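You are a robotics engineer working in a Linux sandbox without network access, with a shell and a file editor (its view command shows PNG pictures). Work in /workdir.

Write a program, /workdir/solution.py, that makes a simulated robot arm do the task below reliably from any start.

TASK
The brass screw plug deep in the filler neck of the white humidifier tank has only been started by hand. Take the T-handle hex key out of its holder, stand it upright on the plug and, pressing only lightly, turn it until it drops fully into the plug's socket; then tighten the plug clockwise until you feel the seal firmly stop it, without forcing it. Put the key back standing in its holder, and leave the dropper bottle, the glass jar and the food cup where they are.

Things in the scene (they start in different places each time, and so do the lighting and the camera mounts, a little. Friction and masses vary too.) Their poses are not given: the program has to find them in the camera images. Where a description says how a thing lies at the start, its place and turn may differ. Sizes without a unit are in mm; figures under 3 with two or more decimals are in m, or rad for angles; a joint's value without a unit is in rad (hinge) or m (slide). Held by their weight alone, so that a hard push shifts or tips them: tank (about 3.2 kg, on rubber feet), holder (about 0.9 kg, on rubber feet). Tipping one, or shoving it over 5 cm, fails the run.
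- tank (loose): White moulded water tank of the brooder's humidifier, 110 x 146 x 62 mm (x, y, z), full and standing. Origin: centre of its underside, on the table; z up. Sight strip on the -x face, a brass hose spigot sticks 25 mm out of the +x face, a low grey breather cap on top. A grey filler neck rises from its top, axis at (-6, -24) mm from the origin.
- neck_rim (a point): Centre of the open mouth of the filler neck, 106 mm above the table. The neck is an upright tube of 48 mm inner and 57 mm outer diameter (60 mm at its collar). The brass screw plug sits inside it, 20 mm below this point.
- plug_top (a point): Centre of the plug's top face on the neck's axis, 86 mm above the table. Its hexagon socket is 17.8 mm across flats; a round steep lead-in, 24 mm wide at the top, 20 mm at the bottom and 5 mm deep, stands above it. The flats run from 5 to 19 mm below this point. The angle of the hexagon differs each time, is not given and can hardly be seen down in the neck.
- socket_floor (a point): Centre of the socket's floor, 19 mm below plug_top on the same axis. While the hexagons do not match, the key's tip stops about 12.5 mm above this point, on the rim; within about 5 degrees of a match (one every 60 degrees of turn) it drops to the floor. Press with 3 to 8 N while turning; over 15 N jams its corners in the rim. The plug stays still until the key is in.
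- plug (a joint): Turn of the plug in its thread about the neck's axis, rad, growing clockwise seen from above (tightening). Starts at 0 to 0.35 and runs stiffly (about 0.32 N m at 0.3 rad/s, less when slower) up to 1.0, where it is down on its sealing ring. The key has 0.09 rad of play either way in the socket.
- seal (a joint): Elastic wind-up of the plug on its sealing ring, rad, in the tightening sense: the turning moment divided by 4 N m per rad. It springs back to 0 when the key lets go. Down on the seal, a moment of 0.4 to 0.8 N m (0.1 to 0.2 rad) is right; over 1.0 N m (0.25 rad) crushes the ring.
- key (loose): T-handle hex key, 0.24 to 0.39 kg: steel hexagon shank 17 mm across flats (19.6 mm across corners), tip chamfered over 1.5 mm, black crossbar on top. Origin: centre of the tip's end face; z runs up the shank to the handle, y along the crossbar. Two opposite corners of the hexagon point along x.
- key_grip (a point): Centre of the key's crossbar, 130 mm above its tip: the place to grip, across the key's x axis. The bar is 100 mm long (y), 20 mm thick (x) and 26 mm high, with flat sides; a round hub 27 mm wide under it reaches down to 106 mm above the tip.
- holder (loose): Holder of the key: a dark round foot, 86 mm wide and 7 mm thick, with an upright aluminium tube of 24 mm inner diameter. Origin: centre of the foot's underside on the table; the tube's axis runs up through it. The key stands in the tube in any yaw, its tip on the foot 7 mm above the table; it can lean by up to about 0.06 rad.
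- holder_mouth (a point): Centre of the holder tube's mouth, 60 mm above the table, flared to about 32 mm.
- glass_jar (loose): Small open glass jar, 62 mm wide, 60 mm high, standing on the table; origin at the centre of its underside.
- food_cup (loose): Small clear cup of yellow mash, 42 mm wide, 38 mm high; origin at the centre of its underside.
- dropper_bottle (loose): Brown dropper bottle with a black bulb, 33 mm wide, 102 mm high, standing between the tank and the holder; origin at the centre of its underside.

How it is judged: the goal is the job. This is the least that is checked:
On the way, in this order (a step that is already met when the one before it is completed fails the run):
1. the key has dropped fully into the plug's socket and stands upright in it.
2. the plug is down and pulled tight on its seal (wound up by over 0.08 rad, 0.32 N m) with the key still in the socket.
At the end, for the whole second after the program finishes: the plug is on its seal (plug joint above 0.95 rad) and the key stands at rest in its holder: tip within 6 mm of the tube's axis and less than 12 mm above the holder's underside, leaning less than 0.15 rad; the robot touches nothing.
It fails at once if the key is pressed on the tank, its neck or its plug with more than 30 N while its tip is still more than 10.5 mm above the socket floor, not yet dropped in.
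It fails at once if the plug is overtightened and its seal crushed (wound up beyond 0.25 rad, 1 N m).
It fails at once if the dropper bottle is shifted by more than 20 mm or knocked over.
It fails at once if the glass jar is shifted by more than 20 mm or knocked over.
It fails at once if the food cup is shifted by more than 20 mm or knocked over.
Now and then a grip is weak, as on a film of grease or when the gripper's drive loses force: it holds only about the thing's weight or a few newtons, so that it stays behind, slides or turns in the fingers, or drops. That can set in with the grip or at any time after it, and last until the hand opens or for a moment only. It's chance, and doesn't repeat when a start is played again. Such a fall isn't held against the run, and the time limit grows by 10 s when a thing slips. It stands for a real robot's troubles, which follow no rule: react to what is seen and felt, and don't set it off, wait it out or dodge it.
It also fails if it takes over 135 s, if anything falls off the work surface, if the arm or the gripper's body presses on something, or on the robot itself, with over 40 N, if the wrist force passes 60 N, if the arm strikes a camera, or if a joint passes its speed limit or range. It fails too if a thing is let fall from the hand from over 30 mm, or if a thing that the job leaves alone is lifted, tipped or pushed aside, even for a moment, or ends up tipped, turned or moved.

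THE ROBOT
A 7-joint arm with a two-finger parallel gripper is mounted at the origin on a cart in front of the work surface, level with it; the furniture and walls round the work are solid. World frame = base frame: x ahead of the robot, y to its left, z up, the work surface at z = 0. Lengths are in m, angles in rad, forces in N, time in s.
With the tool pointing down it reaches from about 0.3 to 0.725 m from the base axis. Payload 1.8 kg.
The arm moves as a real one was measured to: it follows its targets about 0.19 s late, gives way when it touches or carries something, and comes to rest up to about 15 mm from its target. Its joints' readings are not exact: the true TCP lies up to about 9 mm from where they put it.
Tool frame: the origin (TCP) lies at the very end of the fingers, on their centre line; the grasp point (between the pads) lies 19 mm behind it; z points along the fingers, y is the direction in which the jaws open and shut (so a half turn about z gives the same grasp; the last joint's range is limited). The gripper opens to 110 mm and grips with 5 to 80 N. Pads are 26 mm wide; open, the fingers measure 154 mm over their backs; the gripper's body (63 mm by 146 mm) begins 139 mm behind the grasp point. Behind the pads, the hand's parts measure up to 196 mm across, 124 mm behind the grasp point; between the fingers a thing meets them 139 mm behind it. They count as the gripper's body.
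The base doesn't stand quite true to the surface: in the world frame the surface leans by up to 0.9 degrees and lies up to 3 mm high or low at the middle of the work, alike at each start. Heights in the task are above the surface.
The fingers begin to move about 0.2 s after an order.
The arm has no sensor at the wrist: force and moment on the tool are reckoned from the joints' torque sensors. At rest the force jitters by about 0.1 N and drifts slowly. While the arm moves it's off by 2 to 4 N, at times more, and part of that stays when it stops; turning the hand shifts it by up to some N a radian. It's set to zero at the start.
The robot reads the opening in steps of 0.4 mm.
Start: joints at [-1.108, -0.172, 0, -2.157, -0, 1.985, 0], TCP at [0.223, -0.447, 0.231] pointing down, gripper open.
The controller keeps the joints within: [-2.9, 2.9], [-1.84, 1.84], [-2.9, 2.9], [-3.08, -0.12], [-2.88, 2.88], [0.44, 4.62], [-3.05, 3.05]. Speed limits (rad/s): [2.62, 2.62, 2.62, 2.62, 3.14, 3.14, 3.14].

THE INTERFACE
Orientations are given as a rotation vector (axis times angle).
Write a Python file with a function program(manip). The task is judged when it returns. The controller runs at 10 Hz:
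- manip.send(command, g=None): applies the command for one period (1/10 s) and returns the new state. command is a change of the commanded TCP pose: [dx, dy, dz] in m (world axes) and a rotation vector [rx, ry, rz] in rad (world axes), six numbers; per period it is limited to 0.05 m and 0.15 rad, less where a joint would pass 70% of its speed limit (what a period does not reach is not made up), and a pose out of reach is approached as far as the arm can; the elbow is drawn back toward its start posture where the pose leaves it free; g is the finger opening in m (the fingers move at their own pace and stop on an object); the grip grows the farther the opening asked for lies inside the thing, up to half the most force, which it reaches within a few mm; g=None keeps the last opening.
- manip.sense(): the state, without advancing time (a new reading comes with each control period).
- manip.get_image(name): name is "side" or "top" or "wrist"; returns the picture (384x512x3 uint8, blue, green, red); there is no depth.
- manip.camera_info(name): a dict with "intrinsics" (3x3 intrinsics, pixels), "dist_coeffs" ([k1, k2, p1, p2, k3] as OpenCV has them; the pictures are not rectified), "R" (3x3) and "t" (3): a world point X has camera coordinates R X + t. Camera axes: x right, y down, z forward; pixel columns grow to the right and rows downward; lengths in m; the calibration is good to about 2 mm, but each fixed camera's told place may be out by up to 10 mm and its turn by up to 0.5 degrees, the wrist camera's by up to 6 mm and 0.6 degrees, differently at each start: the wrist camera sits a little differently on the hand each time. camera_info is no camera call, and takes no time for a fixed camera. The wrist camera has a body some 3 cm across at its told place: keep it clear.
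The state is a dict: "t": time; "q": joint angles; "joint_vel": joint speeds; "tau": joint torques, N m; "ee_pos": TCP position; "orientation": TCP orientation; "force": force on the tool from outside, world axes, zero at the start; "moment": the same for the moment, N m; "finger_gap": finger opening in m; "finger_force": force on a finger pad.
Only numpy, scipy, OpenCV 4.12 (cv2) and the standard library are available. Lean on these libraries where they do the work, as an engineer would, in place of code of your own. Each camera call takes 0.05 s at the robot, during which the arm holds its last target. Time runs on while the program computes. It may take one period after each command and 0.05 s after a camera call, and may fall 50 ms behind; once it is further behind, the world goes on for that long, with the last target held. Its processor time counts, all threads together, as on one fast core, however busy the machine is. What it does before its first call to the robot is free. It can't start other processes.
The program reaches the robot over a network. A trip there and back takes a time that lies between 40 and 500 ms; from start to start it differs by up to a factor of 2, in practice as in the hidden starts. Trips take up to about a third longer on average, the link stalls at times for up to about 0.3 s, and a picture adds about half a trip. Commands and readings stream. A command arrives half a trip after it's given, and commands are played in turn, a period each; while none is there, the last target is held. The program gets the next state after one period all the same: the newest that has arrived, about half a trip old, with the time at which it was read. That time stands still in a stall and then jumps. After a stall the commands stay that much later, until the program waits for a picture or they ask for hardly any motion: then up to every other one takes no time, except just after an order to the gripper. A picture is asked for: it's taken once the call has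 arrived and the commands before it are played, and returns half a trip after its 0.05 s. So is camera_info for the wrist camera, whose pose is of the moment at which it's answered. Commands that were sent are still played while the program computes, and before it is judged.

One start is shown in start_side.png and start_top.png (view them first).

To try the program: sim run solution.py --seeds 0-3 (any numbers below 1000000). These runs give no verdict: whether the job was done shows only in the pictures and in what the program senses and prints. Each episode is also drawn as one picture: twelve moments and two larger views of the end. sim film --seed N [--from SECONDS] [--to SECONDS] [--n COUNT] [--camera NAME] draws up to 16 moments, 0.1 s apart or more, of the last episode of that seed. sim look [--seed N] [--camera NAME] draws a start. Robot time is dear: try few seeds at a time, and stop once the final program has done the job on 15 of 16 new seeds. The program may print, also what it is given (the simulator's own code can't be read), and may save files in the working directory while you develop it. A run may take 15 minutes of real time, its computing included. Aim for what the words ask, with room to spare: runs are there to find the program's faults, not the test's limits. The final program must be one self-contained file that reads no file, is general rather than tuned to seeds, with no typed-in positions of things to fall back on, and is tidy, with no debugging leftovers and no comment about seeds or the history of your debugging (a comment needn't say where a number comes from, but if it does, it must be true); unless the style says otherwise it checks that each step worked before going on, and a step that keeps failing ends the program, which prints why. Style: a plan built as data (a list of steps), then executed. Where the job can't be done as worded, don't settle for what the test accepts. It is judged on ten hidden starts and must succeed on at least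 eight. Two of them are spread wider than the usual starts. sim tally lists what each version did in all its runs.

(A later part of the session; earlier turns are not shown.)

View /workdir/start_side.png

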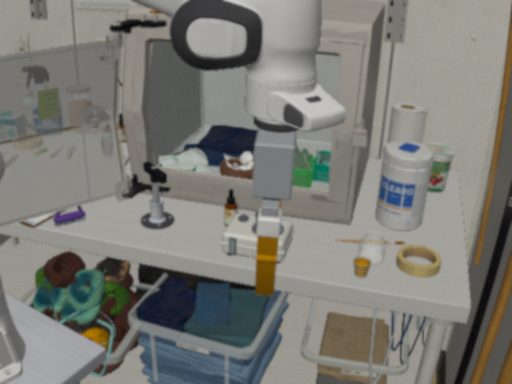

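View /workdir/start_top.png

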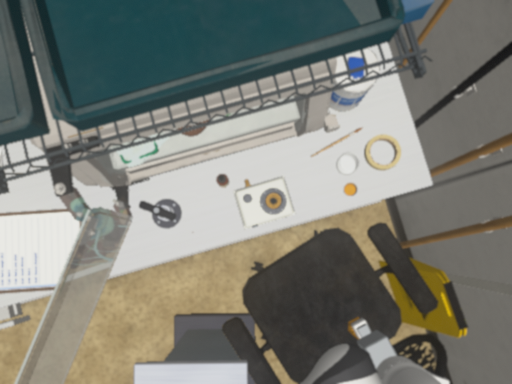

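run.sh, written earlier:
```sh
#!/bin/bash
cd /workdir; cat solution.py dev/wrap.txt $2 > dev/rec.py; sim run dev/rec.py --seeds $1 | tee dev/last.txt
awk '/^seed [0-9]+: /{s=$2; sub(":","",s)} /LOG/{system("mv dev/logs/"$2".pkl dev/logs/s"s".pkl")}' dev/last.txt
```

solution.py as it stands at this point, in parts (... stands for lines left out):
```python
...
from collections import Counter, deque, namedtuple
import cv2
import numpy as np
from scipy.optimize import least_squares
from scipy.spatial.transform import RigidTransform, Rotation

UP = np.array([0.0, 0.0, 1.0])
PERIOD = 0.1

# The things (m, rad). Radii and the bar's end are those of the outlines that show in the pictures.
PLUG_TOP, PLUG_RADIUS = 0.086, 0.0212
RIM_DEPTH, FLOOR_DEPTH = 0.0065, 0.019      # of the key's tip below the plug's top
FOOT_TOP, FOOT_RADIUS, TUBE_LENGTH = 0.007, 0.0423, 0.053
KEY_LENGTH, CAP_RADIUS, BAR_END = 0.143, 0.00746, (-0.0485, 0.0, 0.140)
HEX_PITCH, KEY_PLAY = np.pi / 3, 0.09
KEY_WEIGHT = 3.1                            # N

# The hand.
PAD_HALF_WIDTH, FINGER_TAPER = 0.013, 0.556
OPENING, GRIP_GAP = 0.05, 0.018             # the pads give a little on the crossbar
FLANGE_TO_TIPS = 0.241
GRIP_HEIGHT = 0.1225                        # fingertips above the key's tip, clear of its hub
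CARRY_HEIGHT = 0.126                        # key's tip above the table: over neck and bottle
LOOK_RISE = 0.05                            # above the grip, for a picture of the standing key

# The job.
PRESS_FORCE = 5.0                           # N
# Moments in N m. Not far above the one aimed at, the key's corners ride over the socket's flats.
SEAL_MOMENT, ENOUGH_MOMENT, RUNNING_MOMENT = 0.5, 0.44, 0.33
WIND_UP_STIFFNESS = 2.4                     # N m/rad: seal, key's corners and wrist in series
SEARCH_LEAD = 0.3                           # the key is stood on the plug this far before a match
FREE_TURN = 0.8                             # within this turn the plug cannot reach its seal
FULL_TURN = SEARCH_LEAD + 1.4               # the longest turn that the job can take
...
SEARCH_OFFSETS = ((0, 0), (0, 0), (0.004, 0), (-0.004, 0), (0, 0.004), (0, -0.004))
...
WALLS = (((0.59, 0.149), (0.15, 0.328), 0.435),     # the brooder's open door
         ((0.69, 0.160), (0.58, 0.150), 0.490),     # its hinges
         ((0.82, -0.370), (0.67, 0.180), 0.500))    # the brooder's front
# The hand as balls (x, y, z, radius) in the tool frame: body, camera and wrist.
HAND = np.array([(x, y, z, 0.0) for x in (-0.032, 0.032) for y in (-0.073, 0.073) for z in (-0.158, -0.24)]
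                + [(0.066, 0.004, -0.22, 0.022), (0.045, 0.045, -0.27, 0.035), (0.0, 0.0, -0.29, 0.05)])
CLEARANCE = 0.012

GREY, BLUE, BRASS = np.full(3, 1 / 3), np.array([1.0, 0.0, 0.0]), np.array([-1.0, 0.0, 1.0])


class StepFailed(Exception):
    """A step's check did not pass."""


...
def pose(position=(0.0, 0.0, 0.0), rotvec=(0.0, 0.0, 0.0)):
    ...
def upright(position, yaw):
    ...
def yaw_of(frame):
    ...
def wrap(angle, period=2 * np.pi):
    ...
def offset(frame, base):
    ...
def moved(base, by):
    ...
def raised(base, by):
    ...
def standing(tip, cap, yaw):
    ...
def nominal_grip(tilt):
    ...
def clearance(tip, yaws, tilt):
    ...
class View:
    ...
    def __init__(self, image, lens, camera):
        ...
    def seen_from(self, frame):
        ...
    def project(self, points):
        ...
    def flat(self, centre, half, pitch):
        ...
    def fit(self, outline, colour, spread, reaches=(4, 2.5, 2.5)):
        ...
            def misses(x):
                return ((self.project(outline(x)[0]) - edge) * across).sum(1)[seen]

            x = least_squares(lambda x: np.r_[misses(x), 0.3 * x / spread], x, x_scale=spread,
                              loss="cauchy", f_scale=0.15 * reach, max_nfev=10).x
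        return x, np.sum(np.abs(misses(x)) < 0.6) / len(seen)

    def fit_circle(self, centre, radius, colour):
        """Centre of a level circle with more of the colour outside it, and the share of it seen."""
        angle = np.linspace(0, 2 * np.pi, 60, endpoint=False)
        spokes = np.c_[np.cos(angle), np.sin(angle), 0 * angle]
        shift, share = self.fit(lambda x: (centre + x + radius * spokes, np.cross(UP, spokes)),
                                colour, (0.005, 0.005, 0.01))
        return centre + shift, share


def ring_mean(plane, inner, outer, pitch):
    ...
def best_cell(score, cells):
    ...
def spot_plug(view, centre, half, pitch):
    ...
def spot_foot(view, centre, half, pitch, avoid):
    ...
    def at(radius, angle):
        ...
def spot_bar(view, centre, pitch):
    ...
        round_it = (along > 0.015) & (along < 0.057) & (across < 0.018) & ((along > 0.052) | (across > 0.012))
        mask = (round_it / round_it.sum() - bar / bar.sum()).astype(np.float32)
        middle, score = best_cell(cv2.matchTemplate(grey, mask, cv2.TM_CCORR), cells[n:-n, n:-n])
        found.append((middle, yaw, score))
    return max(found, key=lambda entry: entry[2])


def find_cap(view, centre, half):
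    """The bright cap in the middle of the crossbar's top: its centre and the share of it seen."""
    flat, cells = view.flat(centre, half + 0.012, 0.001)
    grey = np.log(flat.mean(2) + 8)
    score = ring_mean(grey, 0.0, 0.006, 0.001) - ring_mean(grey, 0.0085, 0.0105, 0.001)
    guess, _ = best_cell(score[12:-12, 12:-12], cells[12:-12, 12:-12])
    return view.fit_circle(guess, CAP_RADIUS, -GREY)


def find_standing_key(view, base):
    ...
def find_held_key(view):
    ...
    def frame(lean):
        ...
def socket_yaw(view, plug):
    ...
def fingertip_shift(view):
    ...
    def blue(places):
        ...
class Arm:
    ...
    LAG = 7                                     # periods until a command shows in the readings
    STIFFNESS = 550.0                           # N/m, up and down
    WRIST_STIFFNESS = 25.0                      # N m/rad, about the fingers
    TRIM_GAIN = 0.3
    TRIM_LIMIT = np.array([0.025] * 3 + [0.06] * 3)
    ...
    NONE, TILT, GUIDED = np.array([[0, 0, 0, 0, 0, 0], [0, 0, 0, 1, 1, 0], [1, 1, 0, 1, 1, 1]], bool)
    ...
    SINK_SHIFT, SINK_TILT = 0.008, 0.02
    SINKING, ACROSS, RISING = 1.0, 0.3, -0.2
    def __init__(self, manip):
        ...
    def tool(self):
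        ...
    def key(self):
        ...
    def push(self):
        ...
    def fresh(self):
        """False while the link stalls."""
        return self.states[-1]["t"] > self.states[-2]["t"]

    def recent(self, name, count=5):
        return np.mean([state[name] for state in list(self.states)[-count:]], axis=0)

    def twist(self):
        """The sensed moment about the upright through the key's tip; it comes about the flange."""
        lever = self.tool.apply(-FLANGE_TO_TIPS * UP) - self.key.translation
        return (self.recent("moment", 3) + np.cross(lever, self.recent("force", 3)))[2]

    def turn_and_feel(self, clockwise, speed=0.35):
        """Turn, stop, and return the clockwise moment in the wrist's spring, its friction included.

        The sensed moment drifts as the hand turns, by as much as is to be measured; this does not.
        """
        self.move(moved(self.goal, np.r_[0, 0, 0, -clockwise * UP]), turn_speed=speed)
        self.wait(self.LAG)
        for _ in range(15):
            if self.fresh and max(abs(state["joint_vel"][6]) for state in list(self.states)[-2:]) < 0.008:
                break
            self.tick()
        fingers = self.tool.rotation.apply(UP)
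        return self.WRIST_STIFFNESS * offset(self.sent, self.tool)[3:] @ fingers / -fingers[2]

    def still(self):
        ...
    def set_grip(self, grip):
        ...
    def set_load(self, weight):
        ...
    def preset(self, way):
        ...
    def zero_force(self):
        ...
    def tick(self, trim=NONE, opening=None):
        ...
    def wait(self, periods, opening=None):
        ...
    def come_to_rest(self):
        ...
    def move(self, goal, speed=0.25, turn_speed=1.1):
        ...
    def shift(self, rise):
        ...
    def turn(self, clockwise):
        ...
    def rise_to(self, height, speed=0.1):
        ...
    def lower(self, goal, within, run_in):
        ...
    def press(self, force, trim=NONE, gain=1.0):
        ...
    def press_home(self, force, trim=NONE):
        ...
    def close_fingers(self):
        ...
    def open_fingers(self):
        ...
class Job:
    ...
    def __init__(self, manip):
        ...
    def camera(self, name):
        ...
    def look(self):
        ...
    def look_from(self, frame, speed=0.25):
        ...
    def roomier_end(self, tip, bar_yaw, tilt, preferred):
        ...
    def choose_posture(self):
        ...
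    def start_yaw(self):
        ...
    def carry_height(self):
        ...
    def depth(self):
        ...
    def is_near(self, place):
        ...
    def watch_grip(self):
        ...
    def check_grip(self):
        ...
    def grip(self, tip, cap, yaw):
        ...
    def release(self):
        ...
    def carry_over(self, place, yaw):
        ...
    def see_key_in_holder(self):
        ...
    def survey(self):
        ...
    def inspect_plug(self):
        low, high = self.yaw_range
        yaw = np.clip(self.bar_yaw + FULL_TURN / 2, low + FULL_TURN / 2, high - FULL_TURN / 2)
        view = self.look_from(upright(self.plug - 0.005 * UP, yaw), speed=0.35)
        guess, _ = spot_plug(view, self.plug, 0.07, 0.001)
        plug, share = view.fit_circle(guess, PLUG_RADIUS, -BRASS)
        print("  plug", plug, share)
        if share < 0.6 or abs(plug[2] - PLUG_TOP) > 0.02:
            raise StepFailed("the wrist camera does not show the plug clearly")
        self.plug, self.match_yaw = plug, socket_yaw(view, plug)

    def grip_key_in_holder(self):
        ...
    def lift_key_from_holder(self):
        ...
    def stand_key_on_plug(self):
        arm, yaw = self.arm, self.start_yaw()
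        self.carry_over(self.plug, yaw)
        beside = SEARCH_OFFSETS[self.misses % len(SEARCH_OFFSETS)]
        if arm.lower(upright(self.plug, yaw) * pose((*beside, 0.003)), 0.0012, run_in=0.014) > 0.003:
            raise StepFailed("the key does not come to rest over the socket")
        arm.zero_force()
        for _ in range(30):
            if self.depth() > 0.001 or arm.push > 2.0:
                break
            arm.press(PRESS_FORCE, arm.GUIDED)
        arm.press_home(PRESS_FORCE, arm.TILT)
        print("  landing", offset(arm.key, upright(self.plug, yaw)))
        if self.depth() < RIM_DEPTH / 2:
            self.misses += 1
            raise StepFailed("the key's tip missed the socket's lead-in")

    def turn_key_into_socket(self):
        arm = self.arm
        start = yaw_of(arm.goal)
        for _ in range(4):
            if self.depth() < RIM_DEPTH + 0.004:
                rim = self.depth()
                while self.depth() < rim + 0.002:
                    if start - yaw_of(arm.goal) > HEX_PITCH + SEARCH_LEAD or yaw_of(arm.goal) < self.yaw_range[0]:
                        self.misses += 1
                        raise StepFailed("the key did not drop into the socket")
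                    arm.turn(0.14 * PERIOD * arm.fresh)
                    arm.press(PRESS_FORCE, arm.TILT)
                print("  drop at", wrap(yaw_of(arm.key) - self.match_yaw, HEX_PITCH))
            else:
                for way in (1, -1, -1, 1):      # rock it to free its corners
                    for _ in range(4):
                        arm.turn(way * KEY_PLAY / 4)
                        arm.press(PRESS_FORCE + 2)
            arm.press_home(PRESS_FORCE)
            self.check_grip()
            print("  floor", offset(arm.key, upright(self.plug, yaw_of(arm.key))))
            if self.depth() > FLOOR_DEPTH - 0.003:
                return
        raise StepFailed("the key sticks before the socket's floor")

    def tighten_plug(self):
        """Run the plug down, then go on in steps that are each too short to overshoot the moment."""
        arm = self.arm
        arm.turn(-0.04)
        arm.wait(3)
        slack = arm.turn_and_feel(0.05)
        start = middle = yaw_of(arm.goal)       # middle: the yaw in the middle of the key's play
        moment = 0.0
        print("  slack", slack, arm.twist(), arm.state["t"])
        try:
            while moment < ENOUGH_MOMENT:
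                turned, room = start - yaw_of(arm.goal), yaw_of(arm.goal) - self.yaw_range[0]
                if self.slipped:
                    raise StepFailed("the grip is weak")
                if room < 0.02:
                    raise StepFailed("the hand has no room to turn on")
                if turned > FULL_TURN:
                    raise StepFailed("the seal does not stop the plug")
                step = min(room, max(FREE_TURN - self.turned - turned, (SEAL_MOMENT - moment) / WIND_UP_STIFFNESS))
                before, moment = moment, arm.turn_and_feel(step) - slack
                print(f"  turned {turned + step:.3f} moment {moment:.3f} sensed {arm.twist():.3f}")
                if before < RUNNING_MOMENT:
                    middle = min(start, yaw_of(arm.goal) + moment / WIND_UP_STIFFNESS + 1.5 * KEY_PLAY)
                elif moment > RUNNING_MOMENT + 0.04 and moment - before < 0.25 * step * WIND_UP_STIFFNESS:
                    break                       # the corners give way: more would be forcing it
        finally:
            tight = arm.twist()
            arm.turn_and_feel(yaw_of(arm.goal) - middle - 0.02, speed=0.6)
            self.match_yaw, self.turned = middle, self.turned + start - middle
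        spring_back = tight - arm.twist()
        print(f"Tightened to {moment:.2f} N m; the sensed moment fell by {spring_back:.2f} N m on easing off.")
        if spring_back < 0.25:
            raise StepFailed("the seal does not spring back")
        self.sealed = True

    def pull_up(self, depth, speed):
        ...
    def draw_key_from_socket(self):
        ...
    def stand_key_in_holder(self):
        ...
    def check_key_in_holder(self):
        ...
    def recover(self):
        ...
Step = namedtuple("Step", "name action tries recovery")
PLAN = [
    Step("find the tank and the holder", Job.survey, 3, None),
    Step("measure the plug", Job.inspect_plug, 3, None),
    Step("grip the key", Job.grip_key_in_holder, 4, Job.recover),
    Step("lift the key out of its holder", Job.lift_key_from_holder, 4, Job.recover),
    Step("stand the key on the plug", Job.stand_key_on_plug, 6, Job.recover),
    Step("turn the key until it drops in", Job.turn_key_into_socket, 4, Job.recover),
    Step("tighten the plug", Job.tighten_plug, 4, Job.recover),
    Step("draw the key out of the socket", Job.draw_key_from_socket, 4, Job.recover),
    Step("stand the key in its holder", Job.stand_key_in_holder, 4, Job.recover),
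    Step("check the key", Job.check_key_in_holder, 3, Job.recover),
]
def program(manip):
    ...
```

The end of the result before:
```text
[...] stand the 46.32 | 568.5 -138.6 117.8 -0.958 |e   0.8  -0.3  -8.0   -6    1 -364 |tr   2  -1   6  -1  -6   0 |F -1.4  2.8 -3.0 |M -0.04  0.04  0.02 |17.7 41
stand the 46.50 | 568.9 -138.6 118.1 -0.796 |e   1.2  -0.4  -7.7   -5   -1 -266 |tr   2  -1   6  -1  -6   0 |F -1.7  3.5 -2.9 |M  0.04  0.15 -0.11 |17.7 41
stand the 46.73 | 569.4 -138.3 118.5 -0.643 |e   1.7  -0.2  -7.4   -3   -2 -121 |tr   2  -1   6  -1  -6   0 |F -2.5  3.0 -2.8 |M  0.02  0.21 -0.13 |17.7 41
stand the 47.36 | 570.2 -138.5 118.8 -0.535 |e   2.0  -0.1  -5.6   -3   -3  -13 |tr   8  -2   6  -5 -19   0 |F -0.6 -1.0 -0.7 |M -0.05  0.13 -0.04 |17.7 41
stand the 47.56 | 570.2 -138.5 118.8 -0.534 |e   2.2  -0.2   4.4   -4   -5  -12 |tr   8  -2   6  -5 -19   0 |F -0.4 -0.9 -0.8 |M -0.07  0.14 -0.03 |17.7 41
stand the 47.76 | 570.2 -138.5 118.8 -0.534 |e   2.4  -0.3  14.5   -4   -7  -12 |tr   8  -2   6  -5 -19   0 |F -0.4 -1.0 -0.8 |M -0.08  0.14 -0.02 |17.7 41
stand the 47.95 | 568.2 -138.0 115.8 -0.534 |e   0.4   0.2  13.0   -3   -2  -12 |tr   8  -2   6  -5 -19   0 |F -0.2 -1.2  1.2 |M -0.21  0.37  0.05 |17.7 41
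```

```bash
cd /workdir && python3 - <<'E'
s=open('solution.py').read()
a=s.index('    def twist(self):'); b=s.index('    def turn_and_feel')
s=s[:a]+s[b:]
s=s.replace('FLANGE_TO_TIPS = 0.241\n','')
s=s.replace('''print("  slack", slack, arm.twist(), arm.state["t"])''','''print("  slack", slack, arm.state["t"])''')
s=s.replace(''' sensed {arm.twist():.3f}")''','''")''')
s=s.replace('+ 1.5 * KEY_PLAY)','+ 2 * KEY_PLAY)')
s=s.replace('''            tight = arm.twist()
            arm.turn_and_feel(yaw_of(arm.goal) - middle - 0.02, speed=0.6)
''','''            print("  eased", arm.turn_and_feel(yaw_of(arm.goal) - middle - 0.02, speed=0.6) + slack)
''')
s=s.replace('''        spring_back = tight - arm.twist()
        print(f"Tightened to {moment:.2f} N m; the sensed moment fell by {spring_back:.2f} N m on easing off.")
        if spring_back < 0.25:
            raise StepFailed("the seal does not spring back")
''','''        print(f"Tightened to {moment:.2f} N m.")
''')
open('solution.py','w').write(s)
E
dev/run.sh 14-15
```

```text
seed 14: ran (63.35 s, 0.43 s of it while the program computed)
  peaks (forces smoothed over 0.04 s; joint_speed as a share of its limit): {'wrist_N': 5.67, 'joint_speed': 0.29}
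  printed:
      0.0 s  find the tank and the holder
      survey [ 0.604 -0.262  0.086] [0.556 0.086 0.007] 1.8762289458939043 0.47078228 0.59866536 0.868483
      posture [0.012 0.01  0.009 0.008] 0.0 -1.2653637076958888 [-3.1   1.55]
      0.8 s  measure the plug
      fingers [-0.0025  0.001  -0.0006] 0.7708333333333334
      plug [ 0.6092 -0.2838  0.0853] 1.0
      5.3 s  grip the key
      fingers [ 0.0001  0.     -0.0002] 1.0
      foot [0.5697 0.0677 0.0105] 0.7666666666666667
      key [ -2.6   1.8 141.1] 1.8762289458939043 0.88686645 1.0
      lowered [ 0.2 -0.6  1.3 -1.6 -0.3 -0. ] 19
      gap 0.01773 39.98649817893238
     13.5 s  lift the key out of its holder
      held [-1.7 -0.2 -2. ] 0.005 1.0
     16.5 s  stand the key on the plug
      held [-1.  -0.1 -1.2] 0.003 1.0
      lowered [ 1.   0.6 -0.2  2.6 -0.8 -0.8] 21
      landing [-0.0003 -0.0005 -0.0066 -0.0002  0.      0.0044]
     24.7 s  turn the key until it drops in
      drop at 0.013670066932414349
      held [-0.4 -0.1 -0.5] 0.004 1.0
      floor [-0.0009  0.0006 -0.0191  0.0023 -0.0018 -0.    ]
     29.5 s  tighten the plug
      slack 0.2773590386435788 30.9917
      turned 0.800 moment 0.269
      turned 0.896 moment 0.245
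      turned 1.003 moment 0.357
      turned 1.062 moment 0.427
      turned 1.093 moment 0.451
      eased -0.10174404160550582
    Tightened to 0.45 N m.
     42.9 s  draw the key out of the socket
      held [-0.1 -0.1 -0.1] 0.001 0.9090909090909091
     46.5 s  stand the key in its holder
      held [-0.3 -0.1 -0.5] 0.004 0.9090909090909091
      lowered [-1.1  0.4  1.4  1.2  1.6 -2.6] 15
      in holder [-0.0004  0.0002 -0.0021 -0.0008  0.0004  0.0011]
     60.1 s  check the key
      fingers [ 0.      0.     -0.0001] 1.0
      foot [0.5694 0.0672 0.0098] 0.8833333333333333
      key [ -1.1  -0.8 142.1] 1.8762289458939043 0.8944155 1.0
    The plug is tight and the key is back in its holder.
    LOG 168080
seed 15: ran (60.3 s, 0.32 s of it while the program computed)
  peaks (forces smoothed over 0.04 s; joint_speed as a share of its limit): {'wrist_N': 4.34, 'joint_speed': 0.28}
  printed:
      0.0 s  find the tank and the holder
      survey [0.547 0.08  0.086] [ 0.61  -0.301  0.007] 1.5707963267948966 0.4184413 0.5763716 0.5580662
      posture [0.001 0.01  0.009 0.008] 0.15 -1.5707963267948966 [-2.7  -0.85]
      0.9 s  measure the plug
      fingers [ 0.     -0.0058 -0.0039] 0.8958333333333334
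      plug [0.5528 0.0735 0.084 ] 0.7833333333333333
      5.5 s  grip the key
      fingers [-0.      0.     -0.0003] 1.0
      foot [ 0.6096 -0.3185  0.0064] 0.8666666666666667
      key [ -0.2   1.3 142.9] 1.5271630954950384 0.88735604 1.0
      lowered [ 0.   0.   1.2  0.1 -0.1  0.6] 19
      gap 0.01773 39.92224355100916
     14.2 s  lift the key out of its holder
      held [-0.8 -0.1 -0.3] 0.001 1.0
     17.2 s  stand the key on the plug
      held [-0.6 -0.  -0.6] 0.003 1.0
      lowered [-0.  -1.  -0.5 -2.5  3.2  0.5] 16
      landing [ 0.0009 -0.0001 -0.003   0.0009 -0.0024 -0.0039]
    Could not stand the key on the plug: the key's tip missed the socket's lead-in. 25.0
     26.2 s  stand the key on the plug
      held [-0.3 -0.1 -0.2] 0.002 1.0
      lowered [-0.7  0.8  0.1  2.4  0.5  0. ] 18
      landing [ 0.0008 -0.0001 -0.0029 -0.0002 -0.0017 -0.0007]
    Could not stand the key on the plug: the key's tip missed the socket's lead-in. 31.7
     32.9 s  stand the key on the plug
      held [-0.2 -0.1 -0.1] 0.001 1.0
      lowered [-1.   0.6  0.5  1.3  1.  -5.6] 18
      landing [ 0.0002 -0.0027 -0.0019  0.     -0.0031  0.0002]
    Could not stand the key on the plug: the key's tip missed the socket's lead-in. 38.4
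     39.7 s  stand the key on the plug
      held [ 0.  -0.1  0. ] 0.003 1.0
      lowered [-0.7  0.7  0.9  2.7  0.3 -0.1] 18
      landing [ 0.0023  0.0049  0.0033  0.0025 -0.0041 -0.0009]
    Could not stand the key on the plug: the key's tip missed the socket's lead-in. 44.8
     46.0 s  stand the key on the plug
      held [ 0.1 -0.1  0.1] -0.0 1.0
      lowered [-0.7  0.8  0.5  0.7  0.1 -1.6] 19
      landing [ 0.0038 -0.0011  0.0017  0.0002 -0.001  -0.0003]
    Could not stand the key on the plug: the key's tip missed the socket's lead-in. 51.1
     52.3 s  stand the key on the plug
      held [-0.1 -0.1 -0.2] 0.001 1.0
      lowered [ 0.7 -0.9  0.4  1.4  5.2  1. ] 12
      landing [-0.0016  0.0003 -0.0018 -0.     -0.0082 -0.0008]
    Could not stand the key on the plug: the key's tip missed the socket's lead-in. 58.6
    Giving up after 6 tries.
    LOG 176918
seed 14 drawn, picture: /workdir/pics/film_15_14.png
seed 15 drawn, picture: /workdir/pics/film_15_15.png
2 run
```

```bash
cd /workdir && cat dev/show.py; python3 dev/show.py dev/logs/s15.pkl wrist
```

View /workdir/pics/film_15_15.png

```text
import sys,pickle,cv2,numpy as np
log,ims=pickle.load(open(sys.argv[1],'rb'))[:2]
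o=[]
for t,n,im,ci,s in ims:
    if len(sys.argv)>2 and n not in sys.argv[2:]: continue
    im=im.copy(); cv2.putText(im,'%s %.1f'%(t,s['t']),(5,15),0,.5,(0,0,255)); o.append(im)
while len(o)%4: o.append(o[0]*0)
cv2.imwrite('/workdir/dev/m.png',np.vstack([np.hstack(o[i:i+4]) for i in range(0,len(o),4)]))
```

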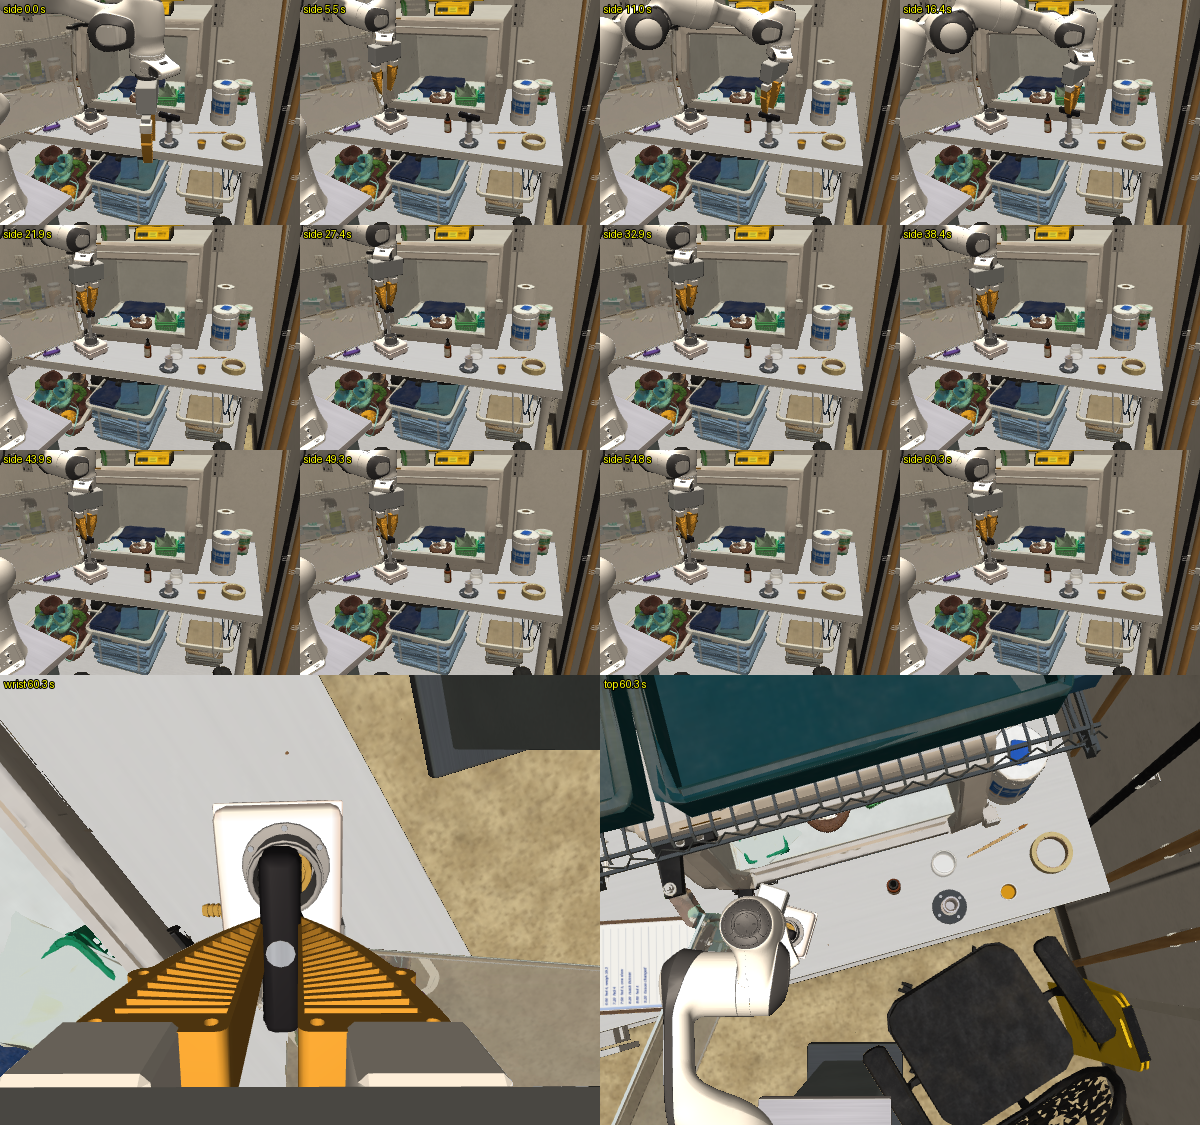

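```bash
cd /workdir && cat > dev/plugfit.py <<'E'
import sys,pickle; sys.path.insert(0,'/workdir')
from solution import *
np.set_printoptions(precision=4,suppress=True,linewidth=250)
out=[]
for sd in sys.argv[1:]:
    log,ims,plug,foot=pickle.load(open(f'/workdir/dev/logs/s{sd}.pkl','rb'))
    t,n,im,ci,s=[i for i in ims if i[0].startswith('measure')][-1]
    lens=np.array(ci['intrinsics'],float),np.array(ci['dist_coeffs'],float)
    tool=pose(s['ee_pos'],s['orientation'])
    v=View(im,lens,tool*RigidTransform.from_matrix(ci['mount']))
    sh,share=fingertip_shift(v.seen_from(tool))
    v=View(im,lens,tool*pose(-sh)*RigidTransform.from_matrix(ci['mount']))
    g,_=spot_plug(v,plug,0.03,0.001); p,share=v.fit_circle(g,PLUG_RADIUS,-BRASS)
    print(sd,sh,p,share,'cam',v.camera.translation-p)
    c=v.project(p)[0]; Z=5; x0,y0=int(c[0])-60,int(c[1])-60
    crop=cv2.resize(im[max(y0,0):y0+120,x0:x0+120],None,fx=Z,fy=Z,interpolation=cv2.INTER_CUBIC)
    a=np.linspace(0,2*np.pi,40,endpoint=False); sp=np.c_[np.cos(a),np.sin(a),0*a]
    for r,dz,col in((PLUG_RADIUS,0,(0,0,255)),(0.024,0.02,(0,255,0)),(0.0285,0.02,(255,0,0)),(0.012,0,(255,0,255))):
        for q in v.project(p+r*sp+dz*UP): cv2.circle(crop,tuple(int(u) for u in (q-(x0,y0)+.5)*Z),1,col,-1)
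    out.append(crop)
while len(out)%3: out.append(out[0]*0)
cv2.imwrite('/workdir/dev/m.png',np.vstack([np.hstack(out[i:i+3]) for i in range(0,len(out),3)]))
E
python3 dev/plugfit.py 15 14 6 5 4 3
```

View /workdir/dev/m.png

```text
15 [ 0.     -0.0058 -0.0039] [0.5528 0.0735 0.0839] 0.7833333333333333 cam [-0.0333 -0.0895  0.3237]
14 [-0.0025  0.001  -0.0006] [ 0.6092 -0.2838  0.0853] 1.0 cam [ 0.0542 -0.0088  0.3355]
6 [-0.0007  0.0016 -0.0051] [ 0.5564 -0.1107  0.0778] 0.1 cam [ 0.0131 -0.088   0.338 ]
5 [0.0044 0.0015 0.0009] [ 0.5857 -0.2124  0.1044] 0.13333333333333333 cam [ 0.0166 -0.0655  0.3179]
4 [ 0.0012 -0.      0.0043] [ 0.597  -0.005   0.0874] 1.0 cam [ 0.014  -0.0486  0.3377]
3 [ 0.     -0.0002 -0.0035] [ 0.5848 -0.1921  0.0833] 0.1 cam [ 0.0389 -0.0867  0.3347]
```

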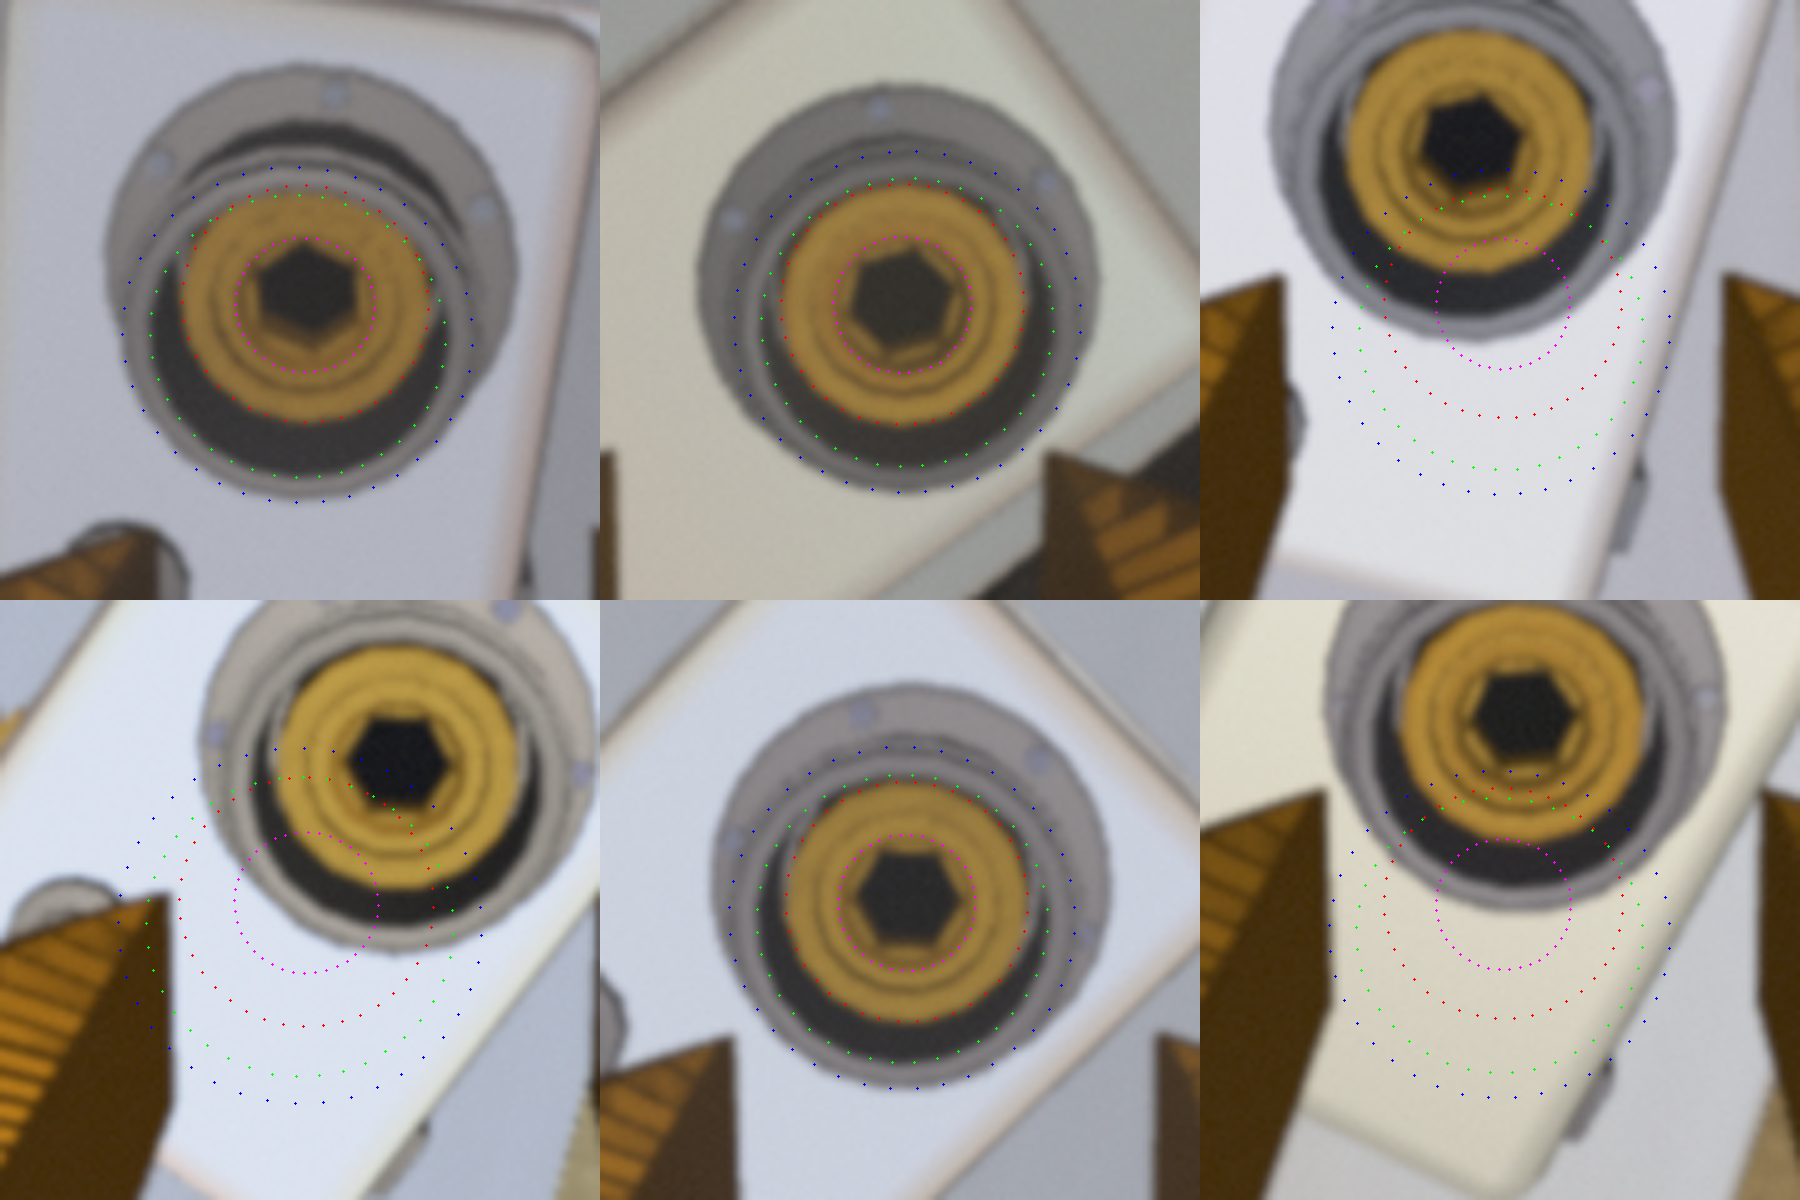

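```bash
cd /workdir && cat > dev/flange.py <<'E'
import sys,pickle; sys.path.insert(0,'/workdir')
from solution import *
np.set_printoptions(precision=2,suppress=True,linewidth=250)
a=np.linspace(0,2*np.pi,60,endpoint=False); sp=np.c_[np.cos(a),np.sin(a),0*a]
for sd in sys.argv[1:]:
    log,ims,plug,foot=pickle.load(open(f'/workdir/dev/logs/s{sd}.pkl','rb'))
    t,n,im,ci,s=[i for i in ims if i[0].startswith('measure')][-1]
    lens=np.array(ci['intrinsics'],float),np.array(ci['dist_coeffs'],float)
    tool=pose(s['ee_pos'],s['orientation'])
    v=View(im,lens,tool*RigidTransform.from_matrix(ci['mount']))
    sh,share=fingertip_shift(v.seen_from(tool))
    v=View(im,lens,tool*pose(-sh)*RigidTransform.from_matrix(ci['mount']))
    key=lambda l:(pose(l['ee_pos'],l['orientation'])*RigidTransform.from_matrix(l['grip'])).translation
    T=[key(l)[2] for l in log if l['tag'].startswith('tighten')]
    z=np.median(T)+0.019 if T else plug[2]+0.0035
    cam=v.camera.translation
    # visible part of the plug only
    pts=plug+PLUG_RADIUS*sp; at=pts+(cam-pts)*(0.02/(cam-pts)[:,2:]); vis=np.linalg.norm((at-plug)[:,:2],axis=1)<0.0235
    x,sh1=v.fit(lambda x:(plug+x+PLUG_RADIUS*sp[vis],np.cross(UP,sp[vis])),-BRASS,(0.005,0.005,0.01)); p=plug+x
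    true=p+(cam-p)*(z-p[2])/(cam-p)[2]
    y,sh2=v.fit(lambda x:(true+(x[0],x[1],-0.021)+(0.039+x[2])*sp,np.cross(UP,sp)),GREY,(0.005,0.005,0.005),(6,3,2.5,2.5))
    d=(cam-true); d=d[:2]/d[2]
    print(sd,'old err %.1f'%((plug[2]-z)*1e3),'vis err %.1f'%((p[2]-z)*1e3),vis.sum(),'%.2f'%sh1,'| flange',y*1e3,'%.2f'%sh2,'dz %.1f'%(-1e3*y[:2]@d/(d@d)),'slope %.2f'%np.linalg.norm(d),sh*1e3)
E
python3 dev/flange.py 0 1 2 3 4 5 6 14 15
```

```text
0 old err -1.4 vis err -0.4 51 1.00 | flange [ 0.14 -0.07 -1.92] 0.82 dz -0.7 slope 0.19 [-3.27  1.25 -2.51]
1 old err 0.0 vis err 0.0 60 1.00 | flange [-0.1  -0.01 -1.72] 0.93 dz 0.3 slope 0.13 [-2.58 -4.21 -1.21]
Traceback (most recent call last):
  File "/workdir/dev/flange.py", line 7, in <module>
    t,n,im,ci,s=[i for i in ims if i[0].startswith('measure')][-1]
                ~~~~~~~~~~~~~~~~~~~~~~~~~~~~~~~~~~~~~~~~~~~~~~^^^^
IndexError: list index out of range
```

```bash
cd /workdir && python3 dev/flange.py 3 4 5 6 14 15
```

```text
3 old err -1.6 vis err -1.3 55 1.00 | flange [ 0.16 -0.33 -1.72] 0.78 dz -2.0 slope 0.19 [ 0.03 -0.17 -3.5 ]
4 old err 0.2 vis err 0.2 60 1.00 | flange [ 0.16 -0.08 -1.63] 0.80 dz -0.8 slope 0.15 [ 1.15 -0.05  4.33]
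5 old err 1.1 vis err 1.2 60 0.95 | flange [ 0.04 -0.25 -1.78] 0.87 dz -1.8 slope 0.13 [4.43 1.46 0.91]
6 old err -0.8 vis err -0.5 56 1.00 | flange [ 0.11 -0.25 -1.8 ] 0.85 dz -1.4 slope 0.18 [-0.73  1.64 -5.1 ]
14 old err 0.2 vis err 0.1 60 1.00 | flange [-0.01 -0.2  -1.52] 0.82 dz -0.2 slope 0.16 [-2.55  0.99 -0.63]
15 old err -3.5 vis err -0.9 40 1.00 | flange [ 0.2  -0.09 -1.54] 0.72 dz -0.1 slope 0.29 [ 0.01 -5.77 -3.9 ]
```

```bash
cd /workdir && python3 - <<'E'
s=open('solution.py').read()
s=s.replace('''PLUG_TOP, PLUG_RADIUS = 0.086, 0.0212
''','''PLUG_TOP, PLUG_RADIUS = 0.086, 0.0212
NECK_RISE, NECK_RADIUS = 0.02, 0.024        # of the neck's mouth over the plug
''')
s=s.replace('''    def fit_circle(self, centre, radius, colour):
        """Centre of a level circle with more of the colour outside it, and the share of it seen."""
        angle = np.linspace(0, 2 * np.pi, 60, endpoint=False)
        spokes = np.c_[np.cos(angle), np.sin(angle), 0 * angle]
''','''    def fit_circle(self, centre, radius, colour, spokes=SPOKES):
        """Centre of a level circle with more of the colour outside it, and the share of it seen."""
''')
s=s.replace('''GREY, BLUE, BRASS =''','''SPOKES = np.array([(np.cos(a), np.sin(a), 0.0) for a in np.radians(range(0, 360, 6))])
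GREY, BLUE, BRASS =''')
s=s.replace('''def find_cap(view''','''def find_plug(view, centre):
    """The centre of the plug's top, from the part of its edge that the neck leaves in sight."""
    guess, _ = spot_plug(view, centre, 0.1, 0.001)
    sight = view.camera.translation - guess
    at_mouth = PLUG_RADIUS * SPOKES + sight * NECK_RISE / sight[2]
    in_sight = np.linalg.norm(at_mouth[:, :2], axis=1) < NECK_RADIUS - 0.0005
    return view.fit_circle(guess, PLUG_RADIUS, -BRASS, SPOKES[in_sight])


def find_cap(view''')
s=s.replace('''        guess, _ = spot_plug(view, self.plug, 0.07, 0.001)
        plug, share = view.fit_circle(guess, PLUG_RADIUS, -BRASS)
''','''        plug, share = find_plug(view, self.plug)
''')
s=s.replace('''if self.depth() < RIM_DEPTH / 2:''','''if self.depth() < 0.002:''')
s=s.replace('''        start = yaw_of(arm.goal)
        for _ in range(4):
            if self.depth() < RIM_DEPTH + 0.004:
                rim = self.depth()
                while self.depth() < rim + 0.002:
''','''        start = yaw_of(arm.goal)
        rim = self.depth() if self.depth() < RIM_DEPTH + 0.003 else RIM_DEPTH
        for _ in range(4):
            if self.depth() < rim + 0.004:
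                resting = self.depth()
                while self.depth() < resting + 0.002:
''')
s=s.replace('''            if self.depth() > FLOOR_DEPTH - 0.003:
                return
''','''            if self.depth() > max(rim - RIM_DEPTH, -0.003) + FLOOR_DEPTH - 0.002:
                self.plug = self.plug + (FLOOR_DEPTH - self.depth()) * UP
                return
''')
open('solution.py','w').write(s)
E
dev/run.sh 15; dev/run.sh 23
```

```text
seed 15: stopped at 135.01 s: out of time (135.01 s, 0.31 s of it while the program computed)
  peaks (forces smoothed over 0.04 s; joint_speed as a share of its limit): {'wrist_N': 13.17, 'joint_speed': 0.34}
  printed:
      0.0 s  find the tank and the holder
      survey [0.547 0.08  0.086] [ 0.61  -0.301  0.007] 1.5707963267948966 0.4184413 0.5763716 0.5580662
      posture [0.001 0.01  0.009 0.008] 0.15 -1.5707963267948966 [-2.7  -0.85]
      0.9 s  measure the plug
      fingers [ 0.     -0.0058 -0.0039] 0.8958333333333334
      plug [0.5525 0.0729 0.0856] 1.0
      5.5 s  grip the key
      fingers [-0.      0.     -0.0002] 1.0
      foot [ 0.6097 -0.3184  0.0064] 0.8666666666666667
      key [ -0.2   1.4 142.7] 1.5271630954950384 0.88562274 1.0
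      lowered [ 0.1  0.   1.2 -0.  -0.2  0.7] 19
      gap 0.01773 39.92096286960077
     14.3 s  lift the key out of its holder
      held [-0.8 -0.1 -0.6] 0.004 1.0
     17.3 s  stand the key on the plug
      held [-0.3 -0.1 -0.2] -0.002 1.0
      lowered [ 0.4 -1.   1.3 -3.4  4.6  0.2] 11
      landing [ 0.001   0.0001 -0.0046  0.001  -0.0036 -0.0061]
     24.9 s  turn the key until it drops in
      drop at -0.002005919187405003
      held [-1.  -0.  -1.4] -0.017 0.36363636363636365
      floor [ 0.0035  0.0037 -0.017  -0.001  -0.0009  0.    ]
     30.0 s  tighten the plug
      slack 0.23047533969147257 31.4917
      turned 0.431 moment 0.117
      eased -0.011590583833518131
    Could not tighten the plug: the hand has no room to turn on. 36.3
      held [ 1.1 -0.1  1.7] 0.008 1.0
     40.5 s  stand the key on the plug
      held [ 0.1 -0.1  0.2] 0.006 1.0
      lowered [-0.5 -1.   0.3 -2.8 -0.2  0.8] 20
      landing [ 0.0003 -0.0013 -0.0067  0.0004 -0.0013 -0.0007]
     48.5 s  turn the key until it drops in
    Could not turn the key until it drops in: the key did not drop into the socket. 58.2
     59.4 s  stand the key on the plug
      held [-0.5 -0.1 -0.8] -0.013 1.0
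      lowered [-0.8 -0.7  0.8 -2.3  0.5  0.3] 17
      landing [-0.0009 -0.     -0.0071  0.0014  0.0008 -0.0005]
     67.3 s  turn the key until it drops in
      drop at 0.03567372263430679
      held [-0.2 -0.  -0.2] -0.007 1.0
      floor [ 0.      0.0002 -0.0193 -0.0037 -0.0004  0.    ]
     72.2 s  tighten the plug
      slack 0.38354145442019644 73.7167
      turned 0.598 moment 0.124
      turned 0.754 moment 0.264
      turned 0.853 moment 0.295
      turned 0.938 moment 0.025
      turned 1.137 moment -0.306
      turned 1.202 moment -0.267
      eased -0.11208229984508972
    Could not tighten the plug: the hand has no room to turn on. 86.6
      held [ 1.8 -0.3  2.1] 0.05 1.0
     94.5 s  stand the key on the plug
      held [-0.1 -0.2 -0.5] 0.006 1.0
      lowered [-0.8 -0.5  0.9 -2.7  0.7  0.7] 17
      landing [ 0.0001 -0.0005 -0.0044  0.0004 -0.0011 -0.0004]
    101.8 s  turn the key until it drops in
    Could not turn the key until it drops in: the key did not drop into the socket. 111.5
    112.7 s  stand the key on the plug
      held [-1.3 -0.  -2. ] -0.026 1.0
      lowered [-0.5 -1.1  0.4 -0.4  0.1 -0.7] 19
      landing [ 0.0017 -0.0036 -0.0006  0.0012 -0.0013 -0.0006]
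    Could not stand the key on the plug: the key's tip missed the socket's lead-in. 120.1
    121.3 s  stand the key on the plug
      held [-0.4 -0.1 -0.5] -0.014 1.0
      lowered [-0.2 -1.   0.2 -2.6 -0.5  0.3] 39
      landing [-0.0008  0.0035 -0.0027 -0.0008 -0.0012 -0.003 ]
    128.8 s  turn the key until it drops in
      drop at 0.276496443346003
      held [-0.2 -0.  -0. ] -0.016 1.0
      floor [-0.0001  0.0016 -0.007  -0.0104  0.0035 -0.    ]
      held [-0.2  0.1 -0.2] -0.011 0.9090909090909091
      floor [ 0.0015  0.0015 -0.0072 -0.0139 -0.0044  0.    ]
    LOG 176918
seed 15 drawn, picture: /workdir/pics/film_16_15.png
1 run
seed 23: ran (71.63 s, 0.3 s of it while the program computed)
  peaks (forces smoothed over 0.04 s; joint_speed as a share of its limit): {'wrist_N': 8.82, 'joint_speed': 0.22}
  printed:
      0.0 s  find the tank and the holder
      survey [0.538 0.116 0.086] [ 0.589 -0.199  0.007] 0.8290313946973066 0.4597187 0.5975745 1.0164214
      posture [-0.034 -0.022 -0.005  0.008] 0.45 -2.3125612588924866 [-2.6 -0.8]
      0.7 s  measure the plug
      fingers [-0.0016  0.0008 -0.0075] 0.9583333333333334
      plug [0.5386 0.1185 0.0838] 1.0
      5.6 s  grip the key
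      fingers [-0.0004  0.      0.0021] 0.9791666666666666
      foot [ 0.5888 -0.2022  0.0068] 0.8166666666666667
      key [  0.2   0.8 144.4] 0.8726646259971648 1.2716466 1.0
      lowered [ 0.2  0.   1.2  0.4 -0.1  0.1] 21
      gap 0.01773 39.973464406293715
     14.0 s  lift the key out of its holder
      held [ 0.1 -0.1  0.3] 0.003 0.8181818181818182
     16.8 s  stand the key on the plug
      held [-0.7 -0.  -0.5] 0.004 0.9090909090909091
      lowered [-1.6 -4.8 -1.6  0.   2.2  1.7] 59
    Could not stand the key on the plug: the key does not come to rest over the socket. 26.4
     27.5 s  stand the key on the plug
      held [-0.4 -0.  -0.3] 0.001 0.9090909090909091
      lowered [-1.8 -4.6 -1.3 -0.4  2.4  2. ] 59
    Could not stand the key on the plug: the key does not come to rest over the socket. 35.2
     36.2 s  stand the key on the plug
      held [-0.3 -0.  -0.2] -0.005 1.0
      lowered [-2.  -4.4 -1.6 -0.6  2.7  2.5] 59
    Could not stand the key on the plug: the key does not come to rest over the socket. 43.9
     44.9 s  stand the key on the plug
      held [ 0.2 -0.   0.2] -0.005 1.0
      lowered [-2.1 -4.5 -1.6 -0.3  2.8  2.4] 59
    Could not stand the key on the plug: the key does not come to rest over the socket. 52.7
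     53.7 s  stand the key on the plug
      held [ 0.1 -0.   0.1] -0.002 1.0
      lowered [-1.9 -4.6 -1.8 -0.3  2.7  2.5] 59
    Could not stand the key on the plug: the key does not come to rest over the socket. 61.4
     62.4 s  stand the key on the plug
      held [ 0.3 -0.   0.3] -0.003 1.0
      lowered [-1.9 -4.7 -1.9 -0.3  2.6  2.8] 59
    Could not stand the key on the plug: the key does not come to rest over the socket. 70.1
    Giving up after 6 tries.
    LOG 229088
seed 23 drawn, picture: /workdir/pics/film_17_23.png
1 run
```

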